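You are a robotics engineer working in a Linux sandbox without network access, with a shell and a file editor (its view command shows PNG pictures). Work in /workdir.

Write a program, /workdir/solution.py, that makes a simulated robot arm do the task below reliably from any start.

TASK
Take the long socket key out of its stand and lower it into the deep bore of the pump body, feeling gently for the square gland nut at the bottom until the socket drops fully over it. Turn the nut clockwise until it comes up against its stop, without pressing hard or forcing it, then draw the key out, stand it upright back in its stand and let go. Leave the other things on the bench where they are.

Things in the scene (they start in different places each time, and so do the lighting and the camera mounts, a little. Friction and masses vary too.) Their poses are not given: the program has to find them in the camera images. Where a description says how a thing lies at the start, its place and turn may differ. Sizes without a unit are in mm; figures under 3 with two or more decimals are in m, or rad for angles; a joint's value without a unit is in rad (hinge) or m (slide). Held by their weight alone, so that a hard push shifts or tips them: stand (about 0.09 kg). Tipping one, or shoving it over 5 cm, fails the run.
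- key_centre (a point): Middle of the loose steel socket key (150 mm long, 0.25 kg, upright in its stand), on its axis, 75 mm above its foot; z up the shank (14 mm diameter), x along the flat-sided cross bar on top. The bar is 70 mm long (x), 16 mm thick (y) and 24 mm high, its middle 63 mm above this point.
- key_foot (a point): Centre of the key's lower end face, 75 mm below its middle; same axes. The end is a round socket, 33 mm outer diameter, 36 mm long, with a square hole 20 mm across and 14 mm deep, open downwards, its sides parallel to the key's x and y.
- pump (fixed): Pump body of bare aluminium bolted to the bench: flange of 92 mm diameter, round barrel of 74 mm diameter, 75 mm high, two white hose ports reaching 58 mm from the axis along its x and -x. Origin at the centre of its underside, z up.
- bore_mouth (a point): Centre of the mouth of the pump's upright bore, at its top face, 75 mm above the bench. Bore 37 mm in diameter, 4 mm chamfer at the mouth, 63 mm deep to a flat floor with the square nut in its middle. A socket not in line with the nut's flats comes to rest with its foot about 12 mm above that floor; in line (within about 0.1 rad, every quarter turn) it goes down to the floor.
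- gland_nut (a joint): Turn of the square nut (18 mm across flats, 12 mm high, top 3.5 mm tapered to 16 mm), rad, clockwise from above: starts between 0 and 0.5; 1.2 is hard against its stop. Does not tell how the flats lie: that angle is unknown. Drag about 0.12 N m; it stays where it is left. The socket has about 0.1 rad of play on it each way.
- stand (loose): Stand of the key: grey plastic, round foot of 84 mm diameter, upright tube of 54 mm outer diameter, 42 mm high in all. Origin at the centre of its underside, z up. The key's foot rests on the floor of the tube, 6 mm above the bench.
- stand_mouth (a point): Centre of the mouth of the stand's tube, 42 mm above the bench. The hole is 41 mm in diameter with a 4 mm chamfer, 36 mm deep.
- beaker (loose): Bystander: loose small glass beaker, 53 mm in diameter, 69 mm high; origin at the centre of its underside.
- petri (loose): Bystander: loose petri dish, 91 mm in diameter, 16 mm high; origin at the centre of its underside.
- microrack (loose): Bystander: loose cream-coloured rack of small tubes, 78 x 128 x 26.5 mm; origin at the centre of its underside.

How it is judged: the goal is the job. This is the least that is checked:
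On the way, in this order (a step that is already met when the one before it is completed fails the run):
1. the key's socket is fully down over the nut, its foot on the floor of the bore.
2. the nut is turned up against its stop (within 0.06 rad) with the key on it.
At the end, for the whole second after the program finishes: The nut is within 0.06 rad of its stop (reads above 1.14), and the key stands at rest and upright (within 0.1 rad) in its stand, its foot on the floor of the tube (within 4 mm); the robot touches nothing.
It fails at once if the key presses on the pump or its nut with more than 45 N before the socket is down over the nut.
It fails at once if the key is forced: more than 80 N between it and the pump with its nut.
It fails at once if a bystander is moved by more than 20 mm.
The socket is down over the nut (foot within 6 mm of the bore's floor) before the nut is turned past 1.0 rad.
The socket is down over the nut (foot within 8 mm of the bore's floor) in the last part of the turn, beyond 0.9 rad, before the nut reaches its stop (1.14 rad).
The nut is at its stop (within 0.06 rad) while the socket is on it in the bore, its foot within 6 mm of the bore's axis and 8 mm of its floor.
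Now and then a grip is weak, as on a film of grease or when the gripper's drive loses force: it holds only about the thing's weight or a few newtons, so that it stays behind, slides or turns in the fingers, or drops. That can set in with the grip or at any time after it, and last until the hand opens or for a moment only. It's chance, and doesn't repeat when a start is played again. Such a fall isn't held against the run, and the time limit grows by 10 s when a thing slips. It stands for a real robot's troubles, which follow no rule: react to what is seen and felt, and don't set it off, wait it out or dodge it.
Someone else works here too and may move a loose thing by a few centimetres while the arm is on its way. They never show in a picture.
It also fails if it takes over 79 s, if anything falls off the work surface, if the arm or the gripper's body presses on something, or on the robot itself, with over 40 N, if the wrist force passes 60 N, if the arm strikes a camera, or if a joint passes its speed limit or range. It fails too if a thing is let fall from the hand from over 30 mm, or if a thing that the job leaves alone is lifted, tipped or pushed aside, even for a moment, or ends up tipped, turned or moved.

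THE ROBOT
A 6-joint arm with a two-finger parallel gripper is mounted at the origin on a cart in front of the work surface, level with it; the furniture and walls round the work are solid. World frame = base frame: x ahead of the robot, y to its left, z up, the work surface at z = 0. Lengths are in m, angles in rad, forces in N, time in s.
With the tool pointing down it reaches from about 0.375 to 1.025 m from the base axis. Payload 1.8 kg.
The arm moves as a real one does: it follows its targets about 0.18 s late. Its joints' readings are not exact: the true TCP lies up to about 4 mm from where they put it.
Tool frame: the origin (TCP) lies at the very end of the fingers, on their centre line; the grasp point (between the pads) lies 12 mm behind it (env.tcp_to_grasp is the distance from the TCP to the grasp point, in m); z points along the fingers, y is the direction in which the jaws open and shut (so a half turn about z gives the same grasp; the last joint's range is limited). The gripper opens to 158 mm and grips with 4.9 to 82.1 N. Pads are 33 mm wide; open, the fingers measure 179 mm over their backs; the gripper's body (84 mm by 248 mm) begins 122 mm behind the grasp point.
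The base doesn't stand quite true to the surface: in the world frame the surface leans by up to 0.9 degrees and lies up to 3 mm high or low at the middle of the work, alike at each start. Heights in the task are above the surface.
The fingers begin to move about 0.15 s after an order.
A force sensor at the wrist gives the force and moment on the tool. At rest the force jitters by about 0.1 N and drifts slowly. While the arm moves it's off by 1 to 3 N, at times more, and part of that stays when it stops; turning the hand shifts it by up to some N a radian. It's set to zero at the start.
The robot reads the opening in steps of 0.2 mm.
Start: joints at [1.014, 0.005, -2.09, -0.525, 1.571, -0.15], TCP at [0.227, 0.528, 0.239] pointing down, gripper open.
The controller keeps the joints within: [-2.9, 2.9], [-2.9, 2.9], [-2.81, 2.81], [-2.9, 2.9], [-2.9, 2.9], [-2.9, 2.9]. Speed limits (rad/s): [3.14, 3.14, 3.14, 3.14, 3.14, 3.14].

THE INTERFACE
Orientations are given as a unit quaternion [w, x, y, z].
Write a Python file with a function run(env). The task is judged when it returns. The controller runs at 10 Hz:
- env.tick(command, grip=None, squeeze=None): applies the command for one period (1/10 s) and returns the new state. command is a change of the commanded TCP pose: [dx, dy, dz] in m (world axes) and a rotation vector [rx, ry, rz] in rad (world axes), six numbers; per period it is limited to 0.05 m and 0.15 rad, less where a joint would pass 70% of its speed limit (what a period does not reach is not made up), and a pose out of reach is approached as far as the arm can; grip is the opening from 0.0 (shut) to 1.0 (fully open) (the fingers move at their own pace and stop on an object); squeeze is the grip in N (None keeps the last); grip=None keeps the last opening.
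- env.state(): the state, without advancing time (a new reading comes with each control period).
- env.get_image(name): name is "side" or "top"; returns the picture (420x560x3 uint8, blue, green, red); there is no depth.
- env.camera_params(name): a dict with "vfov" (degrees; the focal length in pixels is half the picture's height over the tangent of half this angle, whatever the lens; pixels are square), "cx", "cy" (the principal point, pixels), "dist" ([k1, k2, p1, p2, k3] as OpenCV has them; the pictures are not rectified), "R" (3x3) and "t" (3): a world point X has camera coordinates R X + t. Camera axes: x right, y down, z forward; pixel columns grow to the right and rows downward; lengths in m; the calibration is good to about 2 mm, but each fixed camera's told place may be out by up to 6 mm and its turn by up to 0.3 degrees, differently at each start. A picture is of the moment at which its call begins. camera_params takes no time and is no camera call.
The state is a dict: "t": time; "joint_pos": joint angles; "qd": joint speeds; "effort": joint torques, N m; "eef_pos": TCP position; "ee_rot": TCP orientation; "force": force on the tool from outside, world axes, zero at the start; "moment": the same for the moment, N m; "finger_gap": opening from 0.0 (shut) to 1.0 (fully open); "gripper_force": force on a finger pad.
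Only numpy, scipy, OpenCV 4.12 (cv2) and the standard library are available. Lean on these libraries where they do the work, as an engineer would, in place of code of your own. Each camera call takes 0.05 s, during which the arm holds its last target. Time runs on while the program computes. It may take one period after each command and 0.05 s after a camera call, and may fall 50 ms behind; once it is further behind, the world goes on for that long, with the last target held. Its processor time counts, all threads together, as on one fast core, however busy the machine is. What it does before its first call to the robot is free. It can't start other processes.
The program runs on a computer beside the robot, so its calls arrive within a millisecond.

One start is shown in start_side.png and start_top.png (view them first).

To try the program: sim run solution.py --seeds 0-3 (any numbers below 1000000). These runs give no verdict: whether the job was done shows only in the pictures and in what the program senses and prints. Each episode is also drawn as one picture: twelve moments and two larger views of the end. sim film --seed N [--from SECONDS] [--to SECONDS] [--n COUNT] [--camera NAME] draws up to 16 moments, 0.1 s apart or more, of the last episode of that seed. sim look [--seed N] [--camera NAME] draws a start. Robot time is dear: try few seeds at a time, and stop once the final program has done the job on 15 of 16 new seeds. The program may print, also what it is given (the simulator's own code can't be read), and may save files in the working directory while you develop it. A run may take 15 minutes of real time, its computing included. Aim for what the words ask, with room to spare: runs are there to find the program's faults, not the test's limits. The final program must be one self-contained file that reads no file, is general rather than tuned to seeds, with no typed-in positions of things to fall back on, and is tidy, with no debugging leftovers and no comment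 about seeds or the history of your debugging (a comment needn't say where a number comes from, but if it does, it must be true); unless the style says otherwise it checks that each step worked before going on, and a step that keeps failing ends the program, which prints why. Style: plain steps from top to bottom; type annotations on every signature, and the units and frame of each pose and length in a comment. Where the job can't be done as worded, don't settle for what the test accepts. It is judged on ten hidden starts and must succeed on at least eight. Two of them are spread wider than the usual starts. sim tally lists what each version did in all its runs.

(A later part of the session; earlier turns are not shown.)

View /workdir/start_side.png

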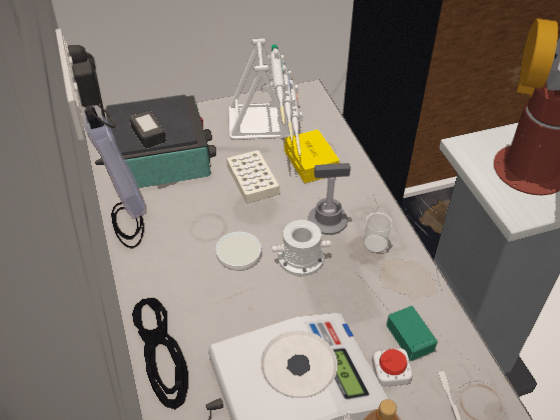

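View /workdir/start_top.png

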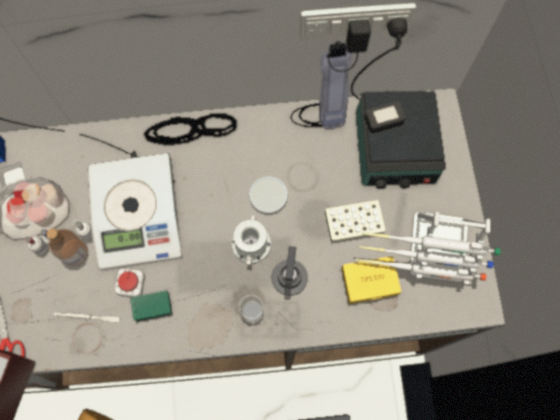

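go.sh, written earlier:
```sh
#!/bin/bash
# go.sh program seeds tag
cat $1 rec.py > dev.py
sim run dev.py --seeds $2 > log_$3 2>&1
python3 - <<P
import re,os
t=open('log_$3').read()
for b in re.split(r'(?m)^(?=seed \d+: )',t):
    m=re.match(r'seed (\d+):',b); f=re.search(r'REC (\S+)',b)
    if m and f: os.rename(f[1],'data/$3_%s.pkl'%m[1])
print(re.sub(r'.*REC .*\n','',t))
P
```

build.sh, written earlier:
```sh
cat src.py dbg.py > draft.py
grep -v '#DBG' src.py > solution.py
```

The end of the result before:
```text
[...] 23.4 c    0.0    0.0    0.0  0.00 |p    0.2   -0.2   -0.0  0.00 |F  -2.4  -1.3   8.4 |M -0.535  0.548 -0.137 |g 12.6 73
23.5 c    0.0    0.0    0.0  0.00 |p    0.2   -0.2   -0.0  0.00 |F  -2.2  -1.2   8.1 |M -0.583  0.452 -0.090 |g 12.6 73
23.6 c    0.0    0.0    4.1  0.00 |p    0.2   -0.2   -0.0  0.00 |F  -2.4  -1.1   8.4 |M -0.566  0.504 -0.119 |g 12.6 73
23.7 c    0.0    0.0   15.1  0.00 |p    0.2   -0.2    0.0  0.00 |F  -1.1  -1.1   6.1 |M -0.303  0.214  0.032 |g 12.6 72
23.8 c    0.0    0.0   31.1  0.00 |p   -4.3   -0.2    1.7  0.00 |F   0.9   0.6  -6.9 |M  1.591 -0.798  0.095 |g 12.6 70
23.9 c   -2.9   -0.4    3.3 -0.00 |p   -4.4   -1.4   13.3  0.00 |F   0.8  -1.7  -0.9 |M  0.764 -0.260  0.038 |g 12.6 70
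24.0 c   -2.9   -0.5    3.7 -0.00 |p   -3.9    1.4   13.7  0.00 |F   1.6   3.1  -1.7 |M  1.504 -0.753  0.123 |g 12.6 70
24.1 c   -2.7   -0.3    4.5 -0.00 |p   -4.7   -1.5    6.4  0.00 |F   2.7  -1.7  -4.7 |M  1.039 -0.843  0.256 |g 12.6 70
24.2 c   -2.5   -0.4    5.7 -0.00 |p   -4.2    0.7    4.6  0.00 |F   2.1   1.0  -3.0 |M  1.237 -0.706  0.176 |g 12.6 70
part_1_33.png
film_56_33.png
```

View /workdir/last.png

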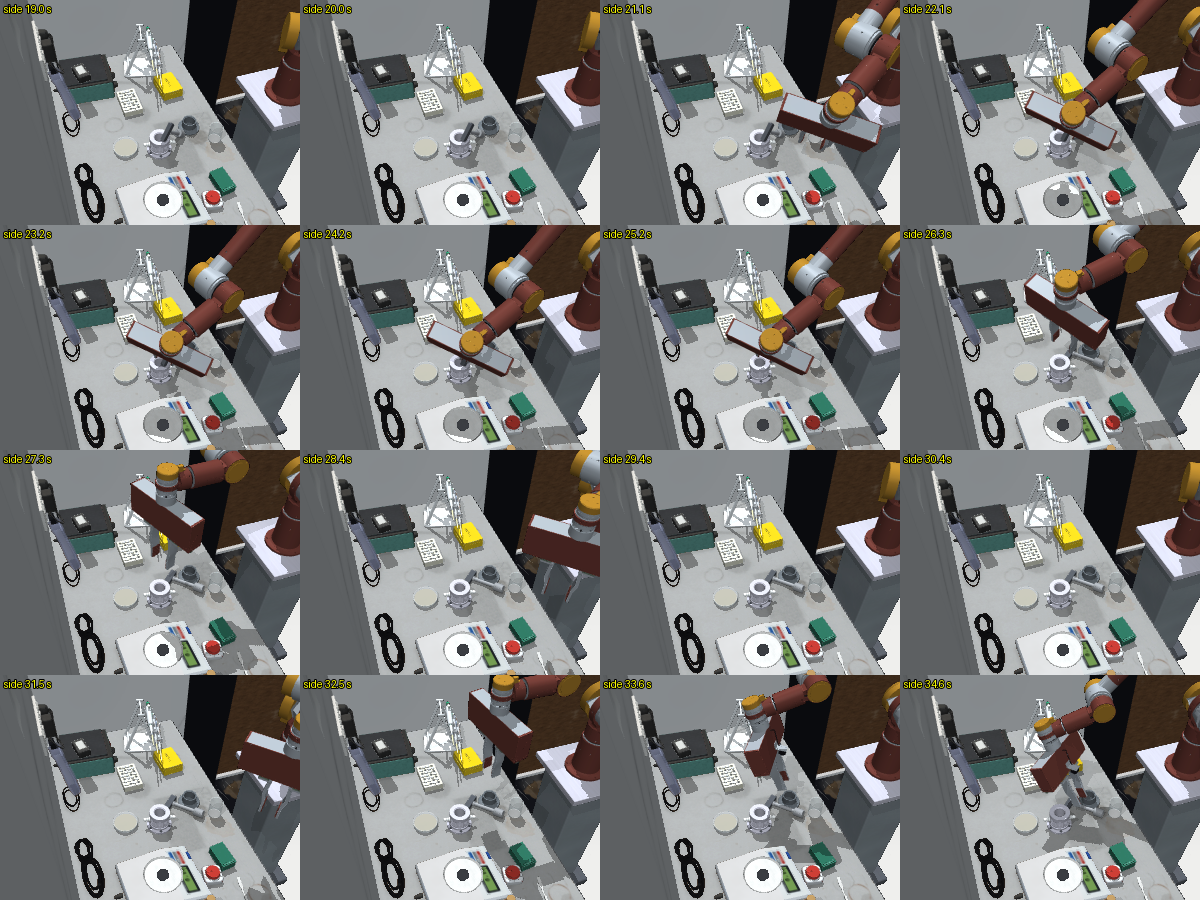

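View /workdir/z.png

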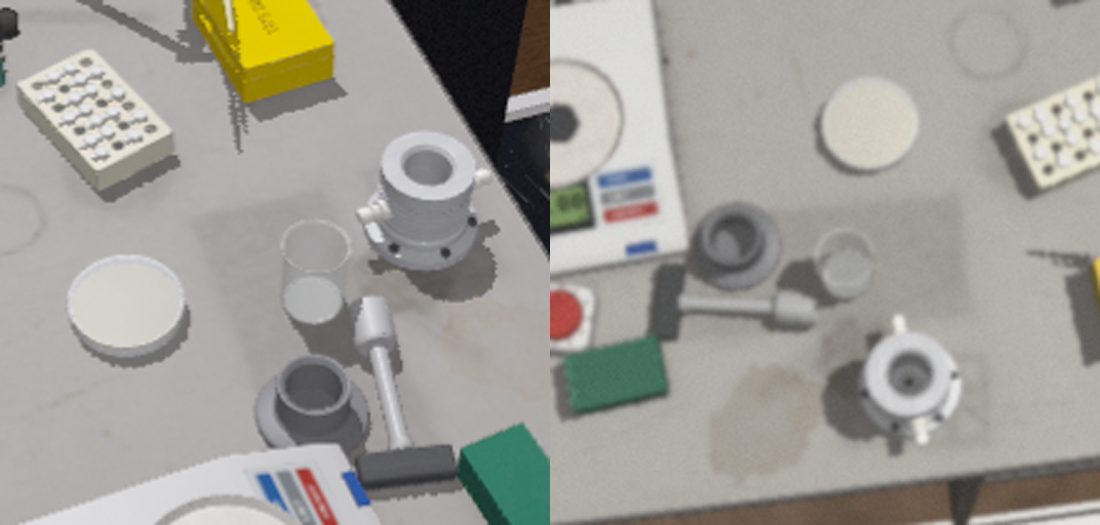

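```bash
cd /workdir && cat src.py | head -480
```

```bash
cd /workdir && cat src.py | tail -n +481; cat build.sh go.sh inject.py; sim tally
```

```text
"""Turn a pump's gland nut to its stop with a long socket key, and put the key back in its stand.

Things are found by fitting the edges of their known shapes to both pictures. The cameras' told
mounts are corrected by showing them the gripper and the held key. The work in the holes is done by feel.

Frames: a pose is a 4x4 matrix in m, in the world frame unless a comment names another.
  world  the robot's base frame, z up
  hand   the tool frame turned half a turn about its x: origin at the TCP, z up the fingers, y along the jaws
  key    origin at the centre of the foot, z up the shank, x along the bar
"""
from __future__ import annotations

from dataclasses import dataclass, replace
from typing import Any, NamedTuple, Sequence

import cv2
import numpy as np
from scipy.optimize import least_squares, minimize
from scipy.spatial.transform import Rotation

Array = np.ndarray
X, Y, Z = np.eye(3)

CAMERAS = ("side", "top")
SIDE, TOP = 0, 1
PICTURE_ROWS = 420
PERIOD = 0.1               # s
ATTEMPTS = 6
ROUND_SEEN = 0.38          # least match score for pump, stand and gripper
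KEY_SEEN = 0.5             # least match score for the key
KEY_SURE = 0.62            # match score at which the search for a fallen key ends
CLEARLY = 1.15             # ratio of scores at which a thing is taken to have moved

BENCH_SLOPE = np.array([-0.001, 0.0156])  # rise per m along world x and y, measured by touch
WORK_MIDDLE = np.array([0.62, 0.0, 0.0])  # m, world: middle of the area that is searched
WORK_REACH = 0.32                         # m each way from it

FULL_OPENING = 0.158       # m
PAD_WIDTH = 0.033          # m
OPENING = 0.06             # m, round the bar
NARROW_OPENING = 0.04      # m, round the shank
WRIST_HEIGHT = 0.305       # m, the wrist above the TCP in the hand frame
WRIST_NEAREST = 0.35       # m, least distance of the wrist from the base axis
TILT_BEARING = 1.3         # rad, anticlockwise from straight away from the base: the way a tilted hand leans
SQUEEZE = 70.0             # N
KEY_WEIGHT = 2.45          # N
SOCKET_RADIUS = 0.0165     # m
BAR_THICKNESS = 0.016      # m
BAR_HEIGHT = 0.138         # m, middle of the bar above the key's foot
BAR_GRASP = 0.116          # m, TCP above the key's foot when the bar is gripped
SHANK_GRASP = 0.088        # m, TCP above the key's foot when the shank is gripped
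FLAT = 1.64                # rad from the vertical, of a lying key: its bar's end is the lower
STEEP = 0.65               # rad from the vertical, up to which the key can be gripped by its bar
HOVER = 0.215              # m, TCP above the bench, clear of the standing key
CARRY = 0.100              # m, foot of the carried key above the bench, clear of everything on it
DEPTH_TOLERANCE = 0.0045   # m, between a socket on the bore's floor and one on the nut's taper

FEELING_FORCE = 7.0        # N, downwards
TURNING_FORCE = 4.0        # N, downwards
BORNE = 3.5                # N, upward force from which the key counts as resting on something
STOP_TORQUE = 0.24         # N m, twice the nut's drag


class Setback(Exception):
    """A step did not work; the text says why."""


# ---------------------------------------------------------------- poses and shapes

def moved(pose: Array, step: Array) -> Array:
    """`pose` shifted by step[:3] (m) and turned about its own origin by step[3:] (rad), world axes."""
    result = pose.copy()
    result[:3, :3] = Rotation.from_rotvec(step[3:]).as_matrix() @ pose[:3, :3]
    result[:3, 3] += step[:3]
    return result


def step_between(start: Array, goal: Array) -> Array:
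    """The step (m, rad; world axes) for which moved(start, step) is `goal`."""
    turn = Rotation.from_matrix(goal[:3, :3] @ start[:3, :3].T)
    return np.r_[goal[:3, 3] - start[:3, 3], turn.as_rotvec()]


def pose_at(place: Array, yaw: float = 0.0, lean: float = 0.0) -> Array:
    """Pose at `place` (m), its x heading `yaw` (rad, anticlockwise) and its z leaning that way by `lean` (rad)."""
    pose = np.eye(4)
    pose[:3, :3] = Rotation.from_euler("yz", [lean, yaw]).as_matrix()
    pose[:3, 3] = place
    return pose


def heading(vector: Array) -> float:
    """Direction of a world vector seen from above (rad, anticlockwise from x)."""
    return float(np.arctan2(vector[1], vector[0]))


def lean_of(pose: Array) -> float:
    """Angle between the pose's z and the world's (rad)."""
    return float(np.arccos(np.clip(pose[2, 2], -1.0, 1.0)))


class Prism(NamedTuple):
    """Convex upright prism in a thing's own frame (m); one without height is only an outline."""
    corners: Array
    bottom: float
    top: float


def cylinder(radius: float, bottom: float, top: float) -> Prism:
    """Lengths in m, about the z of the thing's frame."""
    angles = np.linspace(0.0, 2 * np.pi, max(16, int(radius * 1200)), endpoint=False)
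    return Prism(radius * np.c_[np.cos(angles), np.sin(angles)], bottom, top)


def box(length: float, width: float, bottom: float, top: float) -> Prism:
    """Lengths in m, along the x, y and z of the thing's frame."""
    return Prism(np.array([[1, 1], [-1, 1], [-1, -1], [1, -1]]) * [length / 2, width / 2], bottom, top)


Shape = Sequence[Prism]
Placed = tuple[Shape, Array]  # a shape and its world pose

# The edges that show in the pictures (m): pump and stand from the centre of their underside,
# the key in the key frame, the gripper's housing in the hand frame.
PUMP = (cylinder(0.046, 0.0, 0.009), cylinder(0.037, 0.009, 0.075), cylinder(0.0185, 0.071, 0.071))
STAND = (cylinder(0.042, 0.0, 0.008), cylinder(0.042, 0.0, 0.0),
         cylinder(0.027, 0.008, 0.042), cylinder(0.0215, 0.039, 0.039))
KEY = (cylinder(0.0165, 0.0, 0.031), cylinder(0.007, 0.031, 0.126), box(0.068, 0.0145, 0.127, 0.149))
HOUSING = (box(0.049, 0.248, 0.151, 0.247), box(0.047, 0.238, 0.247, 0.247))

# World poses of the hand (m, rad) in which both cameras see the housing well.
SHOW_POSES = (pose_at(np.array([0.55, 0.25, 0.2]), 0.45), pose_at(np.array([0.55, 0.02, 0.2]), 0.3))


# ---------------------------------------------------------------- matching shapes to pictures

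@dataclass(frozen=True)
class Camera:
    """A world point p (m) has the camera coordinates rotation @ (p - eye)."""
    rotation: Array
    eye: Array           # m, world
    focal: float         # pixels
    centre: list[float]  # pixels
    lens: list[float]    # OpenCV's k1, k2, p1, p2, k3

    @staticmethod
    def from_params(params: dict[str, Any]) -> Camera:
        rotation = np.asarray(params["R"])
        focal = float(PICTURE_ROWS / 2 / np.tan(np.radians(params["vfov"]) / 2))
        return Camera(rotation, -rotation.T @ params["t"], focal,
                      [float(params["cx"]), float(params["cy"])], [float(k) for k in params["dist"]])

    def project(self, x: Array, y: Array, z: Array) -> tuple[Array, Array]:
        """Columns and rows of camera coordinates (m); unlike cv2.projectPoints it computes no Jacobian."""
        k1, k2, p1, p2, k3 = self.lens
        u, v = x / z, y / z
        r2 = u * u + v * v
        scale = self.focal * (1 + r2 * (k1 + r2 * (k2 + r2 * k3)) + 2 * p1 * v + 2 * p2 * u)
        return u * scale + self.focal * p2 * r2 + self.centre[0], v * scale + self.focal * p1 * r2 + self.centre[1]

    def pixels(self, points: Array) -> Array:
        """Pixels (2 or n x 2) of world points (m, 3 or n x 3)."""
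        return np.stack(self.project(*(self.rotation @ (points - self.eye).T)), axis=-1)

    def corrected(self, step: Array) -> Camera:
        """This camera shifted by step[:3] (m) and turned by step[3:] (rad), world axes."""
        return replace(self, eye=self.eye + step[:3],
                       rotation=self.rotation @ Rotation.from_rotvec(-step[3:]).as_matrix())


class View:
    """A camera's picture, ready for matching."""

    def __init__(self, camera: Camera, picture: Array) -> None:
        self.camera = camera
        self.light = cv2.GaussianBlur(np.log(picture + 30.0), (0, 0), 0.6)
        gx, gy = (cv2.Scharr(self.light, -1, dx, 1 - dx, scale=1 / 32) for dx in (1, 0))
        mean = np.full((1, 3), 1 / 3, np.float32)
        xx, xy, yy = (cv2.transform(product, mean) for product in (gx * gx, gx * gy, gy * gy))
        contrast = cv2.GaussianBlur(np.sqrt(xx + yy), (0, 0), 1.5) + 0.004
        # The structure tensor over the local contrast, so that edges in shadow count as much as any.
        self.edges = cv2.merge([part / contrast ** 2 for part in (xx, xy, yy)])

    def darker_at(self, points: Array, earlier: View) -> Array:
        """Which world points (m, n x 3) show well inside a patch that has darkened since an earlier view."""
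        change = (self.light - earlier.light).mean(axis=2)
        mask = cv2.erode((change < np.median(change) - 0.08).astype(np.uint8), np.ones((3, 3)))
        columns, rows = np.round(self.camera.pixels(points)).astype(int).T
        return np.pad(mask, 1)[np.clip(rows + 1, 0, mask.shape[0] + 1), np.clip(columns + 1, 0, mask.shape[1] + 1)] > 0


def prism_edges(prism: Prism, eye: Array) -> tuple[Array, Array]:
    """Points (m) and directions along the edges that face `eye` (m), all in the prism's frame."""
    here, ahead = prism.corners, np.roll(prism.corners, -1, axis=0)
    along, sight = ahead - here, eye[:2] - here
    facing = sight[:, 0] * along[:, 1] > sight[:, 1] * along[:, 0]
    beside = np.roll(facing, 1)
    lines = [(here, prism.top, ahead, prism.top, facing | (eye[2] > prism.top))]
    if prism.top > prism.bottom:
        lines.append((here, prism.bottom, ahead, prism.bottom, facing | (eye[2] < prism.bottom)))
        lines.append((here, prism.bottom, here, prism.top, facing | beside if len(here) == 4 else facing ^ beside))
    starts = np.concatenate([start[seen] @ (X, Y) + z * Z for start, z, _, _, seen in lines])
    spans = np.concatenate([end[seen] @ (X, Y) + z * Z for _, _, end, z, seen in lines]) - starts
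    lengths = np.linalg.norm(spans, axis=1)
    counts = np.maximum(1, np.round(lengths / 0.005)).astype(int)
    line = np.repeat(np.arange(len(counts)), counts)
    shares = (np.arange(len(line)) - (np.cumsum(counts) - counts)[line] + 0.5) / counts[line]
    return starts[line] + shares[:, None] * spans[line], (spans / lengths[:, None])[line]


def hidden(points: Array, eye: Array, thing: Placed) -> Array:
    """Which world points (m) the thing hides from `eye` (m, world)."""
    shape, pose = thing
    start = (points - pose[:3, 3]) @ pose[:3, :3]
    ray = (eye - points) @ pose[:3, :3]
    ray /= np.linalg.norm(ray, axis=1, keepdims=True)
    result = np.zeros(len(points), bool)
    for prism in (prism for prism in shape if prism.top > prism.bottom):
        along = np.roll(prism.corners, -1, axis=0) - prism.corners
        normals = np.vstack([np.c_[along[:, 1], -along[:, 0], np.zeros(len(along))], Z, -Z])
        limits = np.r_[(normals[:-2, :2] * prism.corners).sum(axis=1), prism.top, -prism.bottom]
        rate = ray @ normals.T + 1e-12
        crossing = (limits - start @ normals.T) / rate
        enters = np.where(rate < 0, crossing, 0.0).max(axis=1)
        leaves = np.where(rate > 0, crossing, np.inf).min(axis=1)
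        result |= leaves > np.maximum(enters + 0.001, 0.007)  # the lip of a hole still shows
    return result


class Outline:
    """The edges that a thing shows in one view, ready to be tried at poses near its own."""

    def __init__(self, view: View, thing: Placed, others: Sequence[Placed] = (), stride: int = 1) -> None:
        shape, pose = thing
        eye = view.camera.eye
        parts = [prism_edges(prism, (eye - pose[:3, 3]) @ pose[:3, :3]) for prism in shape]
        local, directions = (np.vstack(part)[::stride] for part in zip(*parts))
        points = local @ pose[:3, :3].T + pose[:3, 3]
        seen = ~np.any([hidden(points, eye, other) for other in (thing, *others)], axis=0)
        tangent = view.camera.pixels(points + 0.001 * directions @ pose[:3, :3].T) - view.camera.pixels(points)
        length = np.linalg.norm(tangent, axis=1)
        tx, ty = (tangent / length[:, None])[seen].T.astype(np.float32)
        self.view = view
        self.local = local[seen]  # m, the thing's frame
        self.weights = (length[seen] / max(length[seen].sum(), 0.25 * length.sum())).astype(np.float32)
        self.across = (ty * ty, -2 * tx * ty, tx * tx)

    def match(self, pose: Array, shifts: Array) -> Array:
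        """How well the picture's edges lie on the outline at the world `pose` plus each of `shifts` (m, world)."""
        if len(self.local) == 0:
            return np.zeros(len(shifts))
        camera = self.view.camera
        points = (camera.rotation @ (self.local @ pose[:3, :3].T + pose[:3, 3] - camera.eye).T).astype(np.float32)
        blend = cv2.INTER_CUBIC if len(shifts) == 1 else cv2.INTER_LINEAR
        scores = []
        for batch in np.array_split((camera.rotation @ shifts.T).astype(np.float32), 1 + len(shifts) // 300, axis=1):
            columns, rows = camera.project(*(points[:, None, :] + batch[:, :, None]))
            xx, xy, yy = cv2.split(cv2.remap(self.view.edges, columns, rows, blend))
            across = xx * self.across[0] + xy * self.across[1] + yy * self.across[2]
            scores.append((np.sqrt(np.abs(across)) - np.sqrt(np.abs(xx + yy - across))) @ self.weights)
        return np.concatenate(scores)


class Fit(NamedTuple):
    score: float  # about 0 by chance, about 1 for a clean match
    pose: Array   # world


def best(fits: Sequence[Fit]) -> Fit:
    return max(fits, key=lambda fit: fit.score, default=Fit(0.0, np.eye(4)))


def leading(fits: Sequence[Fit], count: int) -> list[Fit]:
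    return sorted(fits, key=lambda fit: -fit.score)[:count]


def grid(first: Array, second: Array, reach: float, pitch: float) -> Array:
    """Shifts (m, world) on a square grid along two unit vectors, `reach` (m) each way."""
    steps = np.arange(-round(reach / pitch), round(reach / pitch) + 1) * pitch
    return (steps[:, None, None] * first + steps[None, :, None] * second).reshape(-1, 3)


def search(views: Sequence[View], shape: Shape, pose: Array, shifts: Array, others: Sequence[Placed] = ()) -> Fit:
    """The best match of the world `pose` plus one of `shifts` (m, world)."""
    scores = np.mean([Outline(view, (shape, pose), others).match(pose, shifts) for view in views], axis=0)
    return Fit(float(scores.max()), moved(pose, np.r_[shifts[scores.argmax()], 0, 0, 0]))


def refine(views: Sequence[View], shape: Shape, pose: Array, slides: Sequence[Array],
           turns: Sequence[Array] = (), others: Sequence[Placed] = ()) -> Fit:
    """The best match near the world `pose`, which may slide along and turn about the given world unit vectors."""
    outlines = [Outline(view, (shape, pose), others) for view in views]
    lever = -pose[:3, 2] * (shape[0].bottom + shape[-1].top) / 2  # m; the turns are about the thing's middle
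    basis = np.array([0.001 * np.r_[v, 0, 0, 0] for v in slides] + [0.02 * np.r_[np.cross(v, lever), v] for v in turns])

    def mismatch(amounts: Array) -> float:
        trial = moved(pose, amounts @ basis)
        return -float(np.mean([outline.match(trial, np.zeros((1, 3))) for outline in outlines]))

    simplex = np.vstack([np.zeros(len(basis)), np.eye(len(basis))])
    result = minimize(mismatch, simplex[0], method="Nelder-Mead",
                      options={"initial_simplex": simplex, "xatol": 0.1, "fatol": 0.002, "maxfev": 40 * len(basis)})
    return Fit(-float(result.fun), moved(pose, result.x @ basis))


def fit_sliding(view: View, shape: Shape, pose: Array, slides: Sequence[Array], reach: float,
                others: Sequence[Placed] = ()) -> Fit:
    """The best match within `reach` (m) of the world `pose` along two world unit vectors."""
    rough = search([view], shape, pose, grid(*slides, reach, 0.002), others)
    return refine([view], shape, rough.pose, slides, others=others)


# ---------------------------------------------------------------- correcting the cameras

class Sighting(NamedTuple):
    """Where one camera sees a point of a thing."""
    camera: int
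    pixel: Array
    score: float


def sight(views: Sequence[View], shape: Shape, pose: Array, height: float) -> list[Sighting]:
    """Each camera's pixel of the point `height` (m) up the axis of a thing expected near the world `pose`."""
    fits = [fit_sliding(view, shape, pose, view.camera.rotation[:2], 0.02) for view in views]
    return [Sighting(index, view.camera.pixels((fit.pose @ [0, 0, height, 1])[:3]), fit.score)
            for index, (view, fit) in enumerate(zip(views, fits)) if fit.score > ROUND_SEEN]


class Landmark(NamedTuple):
    """A round thing on the bench, as first seen."""
    place: Array   # m, world: roughly, the centre of its underside
    height: float  # m above that, of the sighted point
    sightings: list[Sighting]


def find_landmark(views: Sequence[View], name: str, shape: Shape, height: float) -> Landmark:
    """Search the bench for a round thing, allowing for cameras that disagree by some mm."""
    shifts, middle = grid(X, Y, WORK_REACH, 0.004), pose_at(WORK_MIDDLE)
    side = round(len(shifts) ** 0.5)
    maps = [Outline(view, (shape, middle), stride=3).match(middle, shifts).reshape(side, side) for view in views]
    scores = cv2.blur(sum(cv2.dilate(scores, np.ones((5, 5))) for scores in maps), (3, 3)).ravel()
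    candidates = []
    for _ in range(4):
        shift = shifts[scores.argmax()]
        scores[np.linalg.norm(shifts - shift, axis=1) < 0.03] = -np.inf
        place = WORK_MIDDLE + shift
        candidates.append(Landmark(place, height, sight(views, shape, pose_at(place), height)))
    found = max(candidates, key=lambda candidate: sum(seen.score for seen in candidate.sightings))
    dbg(None, name, [[round(s.score, 2) for s in c.sightings] for c in candidates])  #DBG
    if len(found.sightings) < len(views):
        raise Setback(f"the {name} is not to be seen")
    return found


def adjust(cameras: Sequence[Camera], marks: Sequence[tuple[Array, Sighting]],
           landmarks: Sequence[Landmark]) -> tuple[list[Camera], Array]:
    """Bundle adjustment: the true cameras and the landmarks' places (m, world), as the arm measures them.

    `marks` are known world points (m), each with a sighting. The unknowns are in units of their expected size:
    six for each camera's mount, one for the bench's height and two for each landmark.
    """
    def unpack(values: Array) -> tuple[list[Camera], Array]:
        steps = 0.003 * values[:12].reshape(2, 6)  # m and rad
        flat = 0.003 * values[13:].reshape(-1, 2) + [landmark.place[:2] for landmark in landmarks]
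        heights = 0.004 * values[12] + (flat - WORK_MIDDLE[:2]) @ BENCH_SLOPE
        return [camera.corrected(step) for camera, step in zip(cameras, steps)], np.c_[flat, heights]

    def residuals(values: Array) -> Array:
        trial, places = unpack(values)
        pairs = [*marks, *((place + landmark.height * Z, seen)
                           for place, landmark in zip(places, landmarks) for seen in landmark.sightings)]
        misses = [(trial[seen.camera].pixels(point) - seen.pixel) / 0.4 for point, seen in pairs]
        return np.r_[np.ravel(misses), values[:13]]

    return unpack(least_squares(residuals, np.zeros(13 + 2 * len(landmarks)), loss="soft_l1", f_scale=2).x)


# ---------------------------------------------------------------- the robot

class Robot:
    """The arm, its gripper, its force sensor and the two cameras."""

    def __init__(self, env: Any) -> None:
        self.env = env
        self.state = env.state()
        self.target = self.hand          # commanded world pose of the hand
        self.home = self.hand            # world pose of the hand at the start, where it hides nothing
        self.held: Array | None = None   # pose of the key in the hand frame, None with an empty hand
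        self.slipped = False             # whether the grip has been weak since the fingers shut
        self.zero = np.zeros(6)          # N and N m, world axes
        self.cameras = [Camera.from_params(env.camera_params(name)) for name in CAMERAS]

    @property
    def hand(self) -> Array:
        """Measured world pose of the hand."""
        pose = pose_at(self.state["eef_pos"])
        pose[:3, :3] = Rotation.from_quat(np.roll(self.state["ee_rot"], -1)).as_matrix() * [1, -1, -1]
        return pose

    @property
    def key(self) -> Array:
        """World pose of the held key."""
        return self.hand @ self.held

    @property
    def gap(self) -> float:
        """Distance between the pads (m)."""
        return self.state["finger_gap"] * FULL_OPENING

    @property
    def firm(self) -> bool:
        """Whether the pads press on the key at full force and lie flat on it."""
        return self.state["gripper_force"] > 0.88 * SQUEEZE and self.gap < BAR_THICKNESS + 0.0015

    @property
    def holds_shank(self) -> bool:
        """Whether the key is held crosswise, as picked up from the bench."""
        return self.held is not None and lean_of(self.held) > 0.55

    @property
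    def wrench(self) -> Array:
        """Force (N) and moment (N m) on the tool since the last tare, world axes."""
        return np.r_[self.state["force"], self.state["moment"]] - self.zero

    @property
    def body(self) -> Placed:
        """The gripper, as something that may be in a camera's way."""
        finger = box(PAD_WIDTH, 0.0105, 0.0, 0.151)
        fingers = [finger._replace(corners=finger.corners + [0, side * (self.gap + 0.0105) / 2]) for side in (1, -1)]
        return (*HOUSING, *fingers), self.hand

    def send(self, target: Array, opening: float | None = None) -> None:
        """One period towards the hand's world pose `target`, with the fingers at `opening` (m)."""
        grip = None if opening is None else opening / FULL_OPENING
        self.state = self.env.tick(step_between(self.target, target), grip=grip, squeeze=SQUEEZE)
        self.target = target
        if self.held is not None:
            self.slipped = self.slipped or not self.firm
            if self.gap < BAR_THICKNESS / 2:
                self.held = None
                raise Setback("the key is gone from the fingers")

    def wait(self, seconds: float, opening: float | None = None) -> None:
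        for _ in range(round(seconds / PERIOD)):
            self.send(self.target, opening)

    def halt(self) -> None:
        """Command the hand to stay where it is, as nearly as one period's step allows."""
        self.send(moved(self.target, np.clip(step_between(self.target, self.hand), -0.028, 0.028)))

    def tare(self) -> None:
        """Zero the force sensor as it reads with the key hanging free; the hand must touch nothing else."""
        readings = []
        for _ in range(2):
            self.wait(PERIOD)
            readings.append(self.wrench)
        self.zero = self.zero + np.mean(readings, axis=0)
        if self.held is None:
            self.zero[2] -= KEY_WEIGHT

    def move(self, goal: Array, settle: float = 0.4, opening: float | None = None) -> None:
        """Smooth, straight move of the hand through free air to a world pose, then rest for `settle` (s)."""
        start, step = self.target, step_between(self.target, goal)
        distance, angle = np.linalg.norm(step[:3]), np.linalg.norm(step[3:])
        periods = int(max(distance / 0.25, 2.5 * np.sqrt(distance), angle / 0.9) / PERIOD) + 1
        before = self.wrench[:3]
        for share in np.linspace(0, 1, periods + 1)[1:]:
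            self.send(moved(start, step * share ** 2 * (3 - 2 * share)), opening)
            if np.linalg.norm(self.wrench[:3] - before) > max(12.0, 1.5 * np.linalg.norm(before)):
                self.halt()
                raise Setback("the hand met something on its way")
        self.wait(settle)

    def move_key(self, goal: Array, settle: float = 0.4) -> None:
        """As move, with `goal` the world pose of the held key."""
        self.move(goal @ np.linalg.inv(self.held), settle)

    def comply(self, rise: float, turn: float = 0.0) -> None:
        """One period of raising the key (m/s) and turning it anticlockwise (rad/s), giving way to side forces."""
        push = self.wrench[:2]
```

```text
        give = 0.0006 * push * max(0.0, 1 - 1.5 / (np.linalg.norm(push) + 1e-9))  # m/s, world
        key = moved(self.target @ self.held, PERIOD * np.r_[give, rise, 0.0, 0.0, turn])
        self.send(key @ np.linalg.inv(self.held))

    def press(self, force: float, speed: float, turn: float = 0.0) -> None:
        """As comply, sinking at `speed` (m/s) until the key touches, then pressing down with `force` (N)."""
        push = self.wrench[2]
        self.comply(-speed if push < force / 2 else 0.0004 * (push - force), turn)

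    def look(self, index: int) -> View:
        pictures = [self.env.get_image(CAMERAS[index]) for _ in range(2)]
        return View(self.cameras[index], np.mean(pictures, axis=0, dtype=np.float32))

    def shown_at(self, place: Array) -> Array:
        """Upright world pose at `place` (m), turned so that the side camera sees past the gripper's housing."""
        return pose_at(place, heading(self.cameras[SIDE].eye - place) - 0.8)

    def carried_at(self, place: Array) -> Array:
        """Upright world pose for the held key with its foot at `place` (m)."""
        if self.holds_shank:
            return pose_at(place, heading(place) + TILT_BEARING - heading(self.held[2]))
        return self.shown_at(place)


# ---------------------------------------------------------------- the things

@dataclass
class Holder:
    """An upright hole for the key: the pump's bore or the stand's tube."""
    name: str
    shape: Shape
    place: Array  # m, world: centre of the underside
    mouth: float  # m above the underside
    rest: float   # m above the underside: the highest at which a key that has gone in may come to rest
    floor: float  # m above the underside

    @property
    def placed(self) -> Placed:
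        return self.shape, pose_at(self.place)

    def move_to(self, place: Array) -> None:
        """Note that the holder now stands on the bench below or above this world point (m)."""
        shift = place[:2] - self.place[:2]
        self.place = self.place + np.r_[shift, shift @ BENCH_SLOPE]

    def at(self, height: float) -> Array:
        """World point (m) on the axis, `height` (m) above the underside."""
        return self.place + height * Z

    def height_of(self, pose: Array) -> float:
        """Height (m) of a world pose above the underside."""
        return float(pose[2, 3] - self.place[2])

    def distance_to(self, pose: Array) -> float:
        """Distance (m) of a world pose from the axis."""
        return float(np.linalg.norm(pose[:2, 3] - self.place[:2]))

    def contains(self, key: Array) -> bool:
        """Whether the foot of a key (world pose) is well inside the hole."""
        return self.distance_to(key) < 0.012 and self.height_of(key) < self.mouth - 0.012

    def bears(self, key: Array) -> bool:
        """Whether a key (world pose) stands upright at the bottom of the hole."""
        return self.contains(key) and self.height_of(key) < self.rest + 0.003 and lean_of(key) < 0.06


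@dataclass
class Job:
    """What is known of the things and of the work done."""
    pump: Holder
    stand: Holder
    first_views: Sequence[View]
    turned: float = 0.0  # rad, clockwise, with the socket on the nut
    tight: bool = False

    @property
    def bench(self) -> float:
        """World z (m) of the bench between pump and stand."""
        return float(self.pump.place[2] + self.stand.place[2]) / 2

    def holder_near(self, pose: Array) -> Holder:
        """The holder nearest to a world pose."""
        return min(self.pump, self.stand, key=lambda holder: holder.distance_to(pose))


# ---------------------------------------------------------------- looking

def survey(robot: Robot) -> Job:
    """Find pump and stand, then show the gripper to the cameras to correct their told mounts."""
    robot.move(robot.home, settle=0.0)
    views = [robot.look(SIDE), robot.look(TOP)]
    landmarks = [find_landmark(views, "pump", PUMP, 0.05), find_landmark(views, "stand", STAND, 0.02)]
    marks = []
    for pose in SHOW_POSES:
        robot.move(pose, settle=0.6, opening=OPENING)
        robot.target = robot.hand  # at the start the arm is a few mm from its commanded pose
        middle = (robot.hand @ [0, 0, 0.2, 1])[:3]
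        marks += [(middle, seen) for seen in sight([robot.look(SIDE), robot.look(TOP)], HOUSING, robot.hand, 0.2)]
    if {seen.camera for _, seen in marks} != {SIDE, TOP}:
        raise Setback("a camera does not see the gripper")
    robot.cameras, (pump, stand) = adjust(robot.cameras, marks, landmarks)
    dbg(robot, 'survey', len(marks), pump * 1e3, stand * 1e3)  #DBG
    return Job(Holder("bore", PUMP, pump, mouth=0.075, rest=0.024, floor=0.012),
               Holder("stand", STAND, stand, mouth=0.042, rest=0.006, floor=0.006), views)


def follow_stand(job: Job, view: View, others: Sequence[Placed]) -> float:
    """Find the stand again, as someone may have moved it; returns how far it has gone (m)."""
    near, far = (fit_sliding(view, *job.stand.placed, [X, Y], reach, [job.pump.placed, *others])
                 for reach in (0.006, 0.08))
    fit = far if far.score > CLEARLY * near.score else near
    dbg(None, 'stand', fit.score, (fit.pose[:2, 3] - job.stand.place[:2]) * 1e3)  #DBG
    if fit.score < ROUND_SEEN:
        raise Setback("the stand is not to be seen")
    distance = job.stand.distance_to(fit.pose)
    job.stand.move_to(fit.pose[:3, 3])
    return distance


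def fit_key_in(holder: Holder, views: Sequence[View], others: Sequence[Placed]) -> Fit:
    """The key standing upright at the bottom of a holder, at any turn."""
    shifts = grid(X, Y, 0.006 if holder.shape is STAND else 0.003, 0.0015)
    rough = best([search(views, KEY, pose_at(holder.at(height), yaw), shifts, others)
                  for height in {holder.floor, holder.rest} for yaw in np.arange(-9, 9) * np.pi / 18])
    return refine(views, KEY, rough.pose, [X, Y], [Z], others)


def bar_places(job: Job, views: Sequence[View]) -> Array:
    """World points (m) where a fallen key's bar may be: newly dark in both views, or behind the pump."""
    bench = (job.pump.place + job.stand.place) / 2 + grid(X, Y, 0.26, 0.004)
    places = (bench + np.arange(0.008, 0.22, 0.004)[:, None, None] * Z).reshape(-1, 3)
    places = places[views[TOP].darker_at(places, job.first_views[TOP])]
    return places[views[SIDE].darker_at(places, job.first_views[SIDE])
                  | hidden(places, views[SIDE].camera.eye, job.pump.placed)]


def fit_lying_key(job: Job, views: Sequence[View], bars: Array) -> Fit:
    """The key flat on the bench, the middle of its bar at one of `bars` (m, world)."""
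    height = job.bench + BAR_THICKNESS / 2  # m, world
    bars = bars[bars[:, 2] < height + 0.002] * [1, 1, 0] + height * Z
    from_bar = pose_at(-BAR_HEIGHT * Z, np.pi / 2)  # the key, with its bar across, from the bar's middle
    poses = [pose_at(np.zeros(3), yaw, FLAT) @ from_bar for yaw in np.arange(90) * np.pi / 45]
    rough = [search(views, KEY, pose, bars) for pose in poses if len(bars)]
    others = [job.pump.placed, job.stand.placed]
    return best([refine(views, KEY, fit.pose, [X, Y], [Z], others) for fit in leading(rough, 3)])


def fit_leaning_key(job: Job, views: Sequence[View], bars: Array, leans: Array) -> Fit:
    """The key at one of `leans` (rad), its foot on the bench or a holder and its bar at one of `bars` (m, world)."""
    others = [job.pump.placed, job.stand.placed]

    def clearance(feet: Array, lean: float) -> Array:
        """Height (m) above the bench of the socket's lowest edge, for these world places (m) of the foot."""
        return feet[..., 2] - SOCKET_RADIUS * np.sin(lean) - job.bench

    shanks = []
    for lean in leans:
        for yaw in np.linspace(0.0, 2 * np.pi, int(70 * np.sin(lean)) + 1, endpoint=False):
            pose = pose_at(np.zeros(3), yaw, lean)
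            feet = bars - BAR_HEIGHT * pose[:3, 2]
            highest = np.full(len(feet), 0.008)  # m
            for holder in (job.pump, job.stand):
                highest[np.linalg.norm(feet[:, :2] - holder.place[:2], axis=1) < 0.025] = holder.mouth + 0.003
            borne = (clearance(feet, lean) > -0.003) & (clearance(feet, lean) < highest)
            if borne.any():
                shanks.append(search(views, KEY[:2], pose, feet[borne]))

    along = np.arange(-5, 6)[:, None] * 0.002  # m
    keys = [best([search(views, KEY, shank.pose @ pose_at(np.zeros(3), roll), along * shank.pose[:3, 2], others)
                  for roll in np.arange(-4, 4) * np.pi / 8]) for shank in leading(shanks, 12)]
    fits = [refine(views, KEY, key.pose, [X, Y, Z], [X, Y, Z], others) for key in leading(keys, 4)]
    dbg(None, len(bars), len(shanks), [round(f.score, 2) for f in keys], [(round(f.score, 2), round(lean_of(f.pose), 2), round(float(f.pose[2,3]), 4)) for f in fits])  #DBG
    return best([fit for fit in fits if clearance(fit.pose[:3, 3], lean_of(fit.pose)) > -0.004])


def search_for_key(robot: Robot, job: Job) -> Array:
    """World pose of a key that is not where it was expected, from both cameras with the arm out of their way."""
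    robot.move(robot.home, settle=0.3)
    views = [robot.look(SIDE), robot.look(TOP)]
    job.stand.move_to(find_landmark(views, "stand", STAND, 0.0).place)
    follow_stand(job, views[SIDE], [])
    fit = best([fit_key_in(holder, views, [job.pump.placed, job.stand.placed]) for holder in (job.pump, job.stand)])
    bars = bar_places(job, views)
    fit = best([fit, fit_lying_key(job, views, bars)])
    for leans in (np.arange(0.0, STEEP, 0.09), np.arange(FLAT, STEEP, -0.09)):
        if fit.score < KEY_SURE:
            fit = best([fit, fit_leaning_key(job, views, bars, leans)])
    dbg(robot, 'fallen', fit.score, fit.pose[:3, 3] * 1e3, lean_of(fit.pose), heading(fit.pose[:, 2]))  #DBG
    if fit.score < KEY_SEEN:
        raise Setback("the key is not to be seen")
    return fit.pose


def find_key(robot: Robot, job: Job, holder: Holder) -> Array:
    """World pose of the free key: in the holder where it is expected, or else wherever it is."""
    robot.move(robot.shown_at(holder.at(HOVER)))
    view = robot.look(SIDE)
    if holder is job.stand:
        try:
            follow_stand(job, view, [robot.body])
        except Setback:
            return search_for_key(robot, job)
    fit = fit_key_in(holder, [view], [robot.body, job.pump.placed, job.stand.placed])
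    dbg(robot, 'key', holder.name, fit.score, (fit.pose[:3, 3] - holder.place) * 1e3, heading(fit.pose[:, 0]))  #DBG
    if fit.score > KEY_SEEN and holder.distance_to(fit.pose) < 0.009:
        return fit.pose
    return search_for_key(robot, job)


def find_key_in_stand(robot: Robot, job: Job) -> Array:
    """World pose of the key; raises unless it stands upright in its stand."""
    key = find_key(robot, job, job.stand)
    if not job.stand.bears(key):
        raise Setback("the key does not stand upright in its stand")
    return key


def tie_view_to_key(robot: Robot, job: Job) -> None:
    """Shift cameras and holders so that the key, just drawn from its stand, is seen where the arm holds it."""
    key = robot.key
    fit = fit_sliding(robot.look(SIDE), KEY, key, [X, Y], 0.03, [robot.body, job.pump.placed, job.stand.placed])
    dbg(robot, 'tie', fit.score, (fit.pose - key)[:2, 3] * 1e3)  #DBG
    step = step_between(fit.pose, key)
    if fit.score > KEY_SEEN and np.linalg.norm(step) < 0.005:  # m; any more is a slip, not the cameras' error
        robot.cameras = [camera.corrected(step) for camera in robot.cameras]
        for holder in (job.pump, job.stand):
            holder.place = holder.place + step[:3]


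def follow_held_key(robot: Robot, job: Job, view: View) -> None:
    """Note where the key now hangs in the hand, if it has slid or swung between the pads."""
    hand, key = robot.hand, robot.key
    along, jaws, up = hand[:3, :3].T
    others = [robot.body, job.pump.placed, job.stand.placed]
    bar = pose_at(BAR_HEIGHT * Z)
    swung = [moved(key @ bar, np.r_[0, 0, 0, angle * jaws]) @ np.linalg.inv(bar) for angle in np.arange(-6, 7) * 0.04]
    rough = best([search([view], KEY, pose, grid(along, up, 0.03, 0.002), others) for pose in swung])
    far, near = (refine([view], KEY, start, [along, up], [jaws], others) for start in (rough.pose, key))
    fit = far if far.score > CLEARLY * near.score else near
    dbg(robot, 'hold', far.score, near.score, robot.slipped, step_between(robot.held, np.linalg.inv(hand) @ fit.pose)[[0, 2, 4]] * 1e3)  #DBG
    if fit.score > KEY_SEEN and (robot.slipped or np.linalg.norm(fit.pose[:3, 3] - key[:3, 3]) > 0.005):
        robot.held, robot.slipped = np.linalg.inv(hand) @ fit.pose, True


# ---------------------------------------------------------------- the steps

def shut_on(robot: Robot, key: Array) -> None:
    """Shut the fingers on the key at this world pose; the pads bring it to the middle between them."""
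    robot.tare()
    robot.wait(0.6, opening=0.0)
    if not robot.firm or robot.gap < BAR_THICKNESS - 0.004:
        raise Setback("the grip on the key is not firm")
    robot.held, robot.slipped = np.linalg.inv(robot.hand) @ key, False
    robot.held[1, 3] = 0.0


def grip_bar(robot: Robot, job: Job, key: Array) -> None:
    """Grip the bar of the key that stands at this world pose."""
    if np.cos(heading(key[:, 0]) - heading(key[:, 3]) - 0.4) < 0:
        key = key @ pose_at(np.zeros(3), np.pi)  # the same grip, with more of the last joint's range to turn in
    robot.move(key @ pose_at(0.19 * Z), settle=0.0)
    robot.move(key @ pose_at(BAR_GRASP * Z))
    if job.stand.contains(key) and follow_stand(job, robot.look(SIDE), [robot.body, (KEY, key)]) > 0.008:
        raise Setback("the stand was moved as the hand came down")
    shut_on(robot, key)


def grip_shank(robot: Robot, job: Job, key: Array) -> None:
    """Pick up the key that lies at this world pose, and swing it round to be stood up.

    The hand leans towards the bar as far as the arm's reach allows, so that it need lean less
    the other way once the key is upright.
    """
    foot, axis = key[:3, 3], key[:3, 2]
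    spot = foot + SHANK_GRASP * axis  # m, world
    towards = heading(axis)
    leans = [lean for lean in (0.52, 0.35, 0.18) if lean < lean_of(key) - 0.9
             and np.linalg.norm(spot[:2] + WRIST_HEIGHT * pose_at(spot, towards, lean)[:2, 2]) > WRIST_NEAREST]
    lean = max(leans, default=0.0)
    corner = PAD_WIDTH / 2 * np.sin(lean)  # m, of the pads below the TCP
    spot[2] = max(spot[2] - 0.0085, job.bench + 0.003) + corner

    # Of the two grips, half a turn apart, take the one that keeps the last joint within its range.
    bearing = heading(spot)
    yaw, last_yaw = (towards - bearing + 2.2) % (2 * np.pi) - 2.2, TILT_BEARING - np.pi  # rad, from the bearing
    flip = np.pi if yaw > TILT_BEARING else 0.0
    yaw, last_yaw = bearing + yaw - flip, heading(job.stand.place) + last_yaw + flip
    half_turn = pose_at(np.zeros(3), flip)

    above = np.r_[spot[:2], HOVER]
    robot.move(pose_at(above, (heading(robot.target[:, 0]) + yaw) / 2), settle=0.0, opening=NARROW_OPENING)
    robot.move(pose_at(spot + 0.1 * Z, towards, lean) @ half_turn, settle=0.0)
    robot.move(pose_at(spot + 0.01 * Z, towards, lean) @ half_turn, settle=0.0)
    robot.move(pose_at(spot, towards, lean) @ half_turn)
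    shut_on(robot, pose_at(foot, towards, lean_of(key)) @ half_turn)
    robot.move(moved(robot.target, np.r_[0.12 * Z, 0, 0, 0]), settle=0.0)
    robot.move(pose_at(job.stand.at(HOVER), (yaw + last_yaw) / 2), settle=0.0)


def lift_key(robot: Robot, job: Job) -> None:
    """Draw the key straight up until its foot is clear of everything on the bench."""
    holder = job.holder_near(robot.key)
    speed = 0.0  # m/s
    while holder.height_of(robot.target @ robot.held) < holder.mouth:
        speed = min(speed + 0.004, 0.05)
        robot.comply(speed)
        if robot.wrench[2] < -15.0:
            raise Setback(f"the key sticks in the {holder.name}")
        if holder.contains(robot.key) and not robot.firm:
            raise Setback("the grip is too weak to draw the key out")
    rise = max(0.0, CARRY - holder.height_of(robot.target @ robot.held))  # m
    robot.move(moved(robot.target, np.r_[rise * Z, 0, 0, 0]), settle=0.0)


def aim_key(robot: Robot, job: Job, holder: Holder) -> None:
    """Bring the key upright to just above the holder's mouth."""
    for _ in range(ATTEMPTS):
        robot.move_key(robot.carried_at(holder.at(CARRY)))
        if robot.holds_shank:  # the leaning hand is in the side camera's way
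            break
        view = robot.look(SIDE)
        follow_held_key(robot, job, view)
        if holder is job.stand:
            follow_stand(job, view, [robot.body, (KEY, robot.key)])
        if holder.distance_to(robot.key) < 0.004:
            break
    robot.tare()
    robot.move_key(robot.carried_at(holder.at(holder.mouth + 0.012)), settle=0.0)


def lower_key(robot: Robot, holder: Holder) -> None:
    """Lower the key until it is borne at the bottom of the hole, slowly wherever it is likely to touch."""
    stalled = 0.0  # s
    while stalled < 2.0:
        lead = holder.height_of(robot.target @ robot.held)  # m
        careful = holder.mouth - 0.005 < lead < holder.mouth + 0.003 or lead < holder.rest + 0.003
        robot.press(FEELING_FORCE, 0.006 if careful else 0.015)
        borne = robot.wrench[2] > BORNE
        if borne and holder.height_of(robot.key) < holder.rest + 0.012:
            dbg(robot, 'in', holder.name, (robot.key[:3, 3] - holder.place) * 1e3)  #DBG
            return
        if lead < holder.floor - 0.010:
            raise Setback(f"the fingers slide down the key in the {holder.name}")
        stalled += PERIOD * borne
    raise Setback(f"the key does not go into the {holder.name}")


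def carry_key(robot: Robot, job: Job, holder: Holder) -> None:
    """Take the held key from where it is and lower it into a holder."""
    if not holder.contains(robot.key):
        from_stand = job.stand.contains(robot.key)
        lift_key(robot, job)
        if from_stand and not robot.slipped:
            robot.move_key(robot.shown_at((robot.target @ robot.held)[:3, 3]), settle=0.3)
            tie_view_to_key(robot, job)
        if not robot.firm:
            raise Setback("the grip is too weak to carry the key")
        aim_key(robot, job, holder)
    lower_key(robot, holder)


def socket_height(robot: Robot, job: Job) -> float:
    """Height (m) of the key's foot above the bore's floor; raises if a slip has made that uncertain."""
    above = job.pump.height_of(robot.key) - job.pump.floor
    if robot.slipped or above < -DEPTH_TOLERANCE:
        raise Setback("the key has slipped in the fingers")
    return above


def feel_for_nut(robot: Robot, job: Job) -> None:
    """Turn the lightly pressed socket anticlockwise until it drops over the nut and rests on the bore's floor."""
    direction, catches, swept = 1.0, 0, 0.0  # anticlockwise is 1; swept in rad
    heights = []  # m above the floor, one for each period
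    while swept < 2.0 and catches <= 3 and len(heights) < 150:
        heights.append(socket_height(robot, job))
        borne, twist = robot.wrench[2] > BORNE, robot.wrench[5]  # twist in N m, anticlockwise
        down = heights[-1] < DEPTH_TOLERANCE
        if down and borne and len(heights) > 3 and heights[-4] - heights[-1] < 0.0003:
            dbg(robot, 'seated', (robot.key[:3, 3] - job.pump.place) * 1e3, swept, catches)  #DBG
            return
        if -direction * twist > 0.1:  # the socket drags the nut before it is down
            direction, catches = -direction, catches + 1
        turn = 0.3 * direction if borne and not down else 0.8 * twist  # rad/s; sinking, it gives way to the nut
        robot.press(FEELING_FORCE, 0.006, turn)
        swept += abs(turn) * PERIOD
    raise Setback("the socket does not drop over the nut")


def turn_nut(robot: Robot, job: Job) -> None:
    """Turn the nut clockwise until it meets its stop, then take the strain off the socket."""
    for _ in range(150):
        rate = 0.3 if job.turned < 0.4 else 0.12  # rad/s; slowly from where the stop may come
        robot.press(TURNING_FORCE, 0.003, -rate)
        job.turned += rate * PERIOD
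        if socket_height(robot, job) > DEPTH_TOLERANCE:
            raise Setback("the socket has left the bore's floor")
        if robot.wrench[5] > STOP_TORQUE:
            robot.comply(0.0, rate)  # take back the turn that the arm has yet to follow
            robot.wait(0.3)
            if robot.wrench[5] > 0.8 * STOP_TORQUE:
                break
    else:
        raise Setback("the nut meets no stop")
    dbg(robot, 'stop', job.turned, robot.wrench, (robot.key[:3, 3] - job.pump.place) * 1e3)  #DBG
    job.tight = job.turned > 0.45
    for _ in range(4):
        robot.press(TURNING_FORCE, 0.003, 0.2)
    if not job.tight:
        raise Setback("the nut jams short of its stop")


def check_key_in_stand(robot: Robot, job: Job) -> None:
    """Raises unless the side camera shows the stand round the foot of the held key."""
    follow_stand(job, robot.look(SIDE), [robot.body, (KEY, robot.key)])
    if not job.stand.contains(robot.key):
        raise Setback("the stand was moved from under the key")


def let_go(robot: Robot) -> None:
    """Stop pressing, open the fingers and draw the hand back, upright and clear of the key."""
    opening = NARROW_OPENING if robot.holds_shank or lean_of(robot.target) > 0.5 else OPENING
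    robot.held = None
    robot.halt()
    robot.wait(0.4, opening)
    robot.move(robot.target @ pose_at(0.07 * Z), settle=0.0)
    if robot.target[2, 3] < 0.17:
        place = np.r_[robot.target[:2, 3], HOVER]
        robot.move(pose_at(place, (heading(robot.target[:, 0]) + heading(place)) / 2), settle=0.0)
    robot.wait(PERIOD, OPENING)


def set_down(robot: Robot, job: Job, holder: Holder) -> None:
    """Leave the key, however it is held, in a holder."""
    if not holder.contains(robot.key) or lean_of(robot.key) > 0.15:
        lift_key(robot, job)
        aim_key(robot, job, holder)
    if holder.height_of(robot.key) > holder.rest + 0.005:
        lower_key(robot, holder)
    let_go(robot)


def start_over(robot: Robot, job: Job) -> Array:
    """After a setback: free the hand, stand the key up again if it has fallen, and return its world pose."""
    if robot.held is None:
        holder = job.holder_near(robot.hand)
        let_go(robot)
    else:
        holder = job.holder_near(robot.key)
        if robot.holds_shank or (robot.firm and not holder.contains(robot.key)):
            holder = job.stand
        set_down(robot, job, holder)
    key = find_key(robot, job, holder)
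    if job.pump.bears(key) or job.stand.bears(key):
        return key
    if lean_of(key) < STEEP:
        grip_bar(robot, job, key)
    else:
        grip_shank(robot, job, key)
    set_down(robot, job, job.stand)
    return find_key_in_stand(robot, job)


def tighten_and_put_back(robot: Robot, job: Job, key: Array) -> None:
    """Do what is left of the job, with the key standing free at this world pose."""
    if job.tight and job.stand.bears(key):
        return
    grip_bar(robot, job, key)
    if not job.tight:
        carry_key(robot, job, job.pump)
        feel_for_nut(robot, job)
        turn_nut(robot, job)
    carry_key(robot, job, job.stand)
    check_key_in_stand(robot, job)
    let_go(robot)
    find_key_in_stand(robot, job)


def run(env: Any) -> None:
    robot, job = Robot(env), None
    for _ in range(ATTEMPTS):
        try:
            if job is None:
                job = survey(robot)
                key = find_key_in_stand(robot, job)
            else:
                key = start_over(robot, job)
            tighten_and_put_back(robot, job, key)
        except Setback as setback:
            print(f"{robot.state['t']:.1f} s: {setback}")
        else:
            print("Done: the nut is at its stop and the key is back in its stand.")
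            return
    print(f"Giving up: the {ATTEMPTS} setbacks above were too many.")
cat src.py dbg.py > draft.py
grep -v '#DBG' src.py > solution.py
#!/bin/bash
# go.sh program seeds tag
cat $1 rec.py > dev.py
sim run dev.py --seeds $2 > log_$3 2>&1
python3 - <<P
import re,os
t=open('log_$3').read()
for b in re.split(r'(?m)^(?=seed \d+: )',t):
    m=re.match(r'seed (\d+):',b); f=re.search(r'REC (\S+)',b)
    if m and f: os.rename(f[1],'data/$3_%s.pkl'%m[1])
print(re.sub(r'.*REC .*\n','',t))
P


# ---- development only: open the fingers once, mid-transit, to see how a dropped key lands
_run0 = run
def run(env):
    S={'n':0,'open':0,'done':False,'x':None,'leg':0,'low':True}
    class P:
        tcp_to_grasp=env.tcp_to_grasp
        def tick(s,c,grip=None,squeeze=None):
            st=env.state()
            if S['x'] is None: S['x']=int(env.get_image('top').sum())
            high=st['gripper_force']>50 and st['eef_pos'][2]>.195
            if high and np.hypot(c[0],c[1])>.004: S['n']+=1
            if not S['done'] and S['n']>=DROP_AT+S['x']%DROP_SPREAD:
                S['done']=True; S['open']=2; print('DROP',st['t'])
            if S['open']>0: S['open']-=1; grip=.13 if S['open'] else 0.0
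            return env.tick(c,grip=grip,squeeze=squeeze)
        def state(s): return env.state()
        def camera_params(s,n): return env.camera_params(n)
        def get_image(s,n): return env.get_image(n)
    _run0(P())
versions 1-2: 17 runs
version 3, probe2.py: 1 runs, on seeds 0; peak wrist force 4 N, highest fall 0 mm, largest shift of a thing to be left alone 0 mm
version 4, dev.py: 2 runs, on seeds 1-2; peak wrist force 13 N, highest fall 0 mm, largest shift of a thing to be left alone 0 mm
version 5, dev.py: 3 runs, on seeds 0-2; peak wrist force 18 N, highest fall 0 mm, largest shift of a thing to be left alone 0 mm
version 6, dev.py: 6 runs, on seeds 3-8; peak wrist force 21 N, highest fall 3 mm, largest shift of a thing to be left alone 0 mm
version 7, dev.py: 2 runs, on seeds 4,6; peak wrist force 14 N, highest fall 0 mm, largest shift of a thing to be left alone 0 mm
version 8, dev.py: 6 runs, on seeds 9-14; peak wrist force 7 N, highest fall 81 mm, largest shift of a thing to be left alone 0 mm
version 9, dev.py: 4 runs, on seeds 9-11,14; peak wrist force 16 N, highest fall 81 mm, largest shift of a thing to be left alone 0 mm
version 10, dev.py: 8 runs, on seeds 20-27; peak wrist force 19 N, highest fall 0 mm, largest shift of a thing to be left alone 0 mm
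version 11, dev.py: 1 runs, on seeds 23; peak wrist force 11 N, highest fall 5 mm, largest shift of a thing to be left alone 0 mm
version 12, dev.py: 1 runs, on seeds 21; peak wrist force 15 N, highest fall 4 mm, largest shift of a thing to be left alone 0 mm
version 13, dev.py: 1 runs, on seeds 26; peak wrist force 12 N, highest fall 0 mm, largest shift of a thing to be left alone 0 mm
version 14, dev.py: 4 runs, on seeds 30-33; peak wrist force 63 N, highest fall 72 mm, largest shift of a thing to be left alone 6 mm
The program as it stands hasn't run.
```

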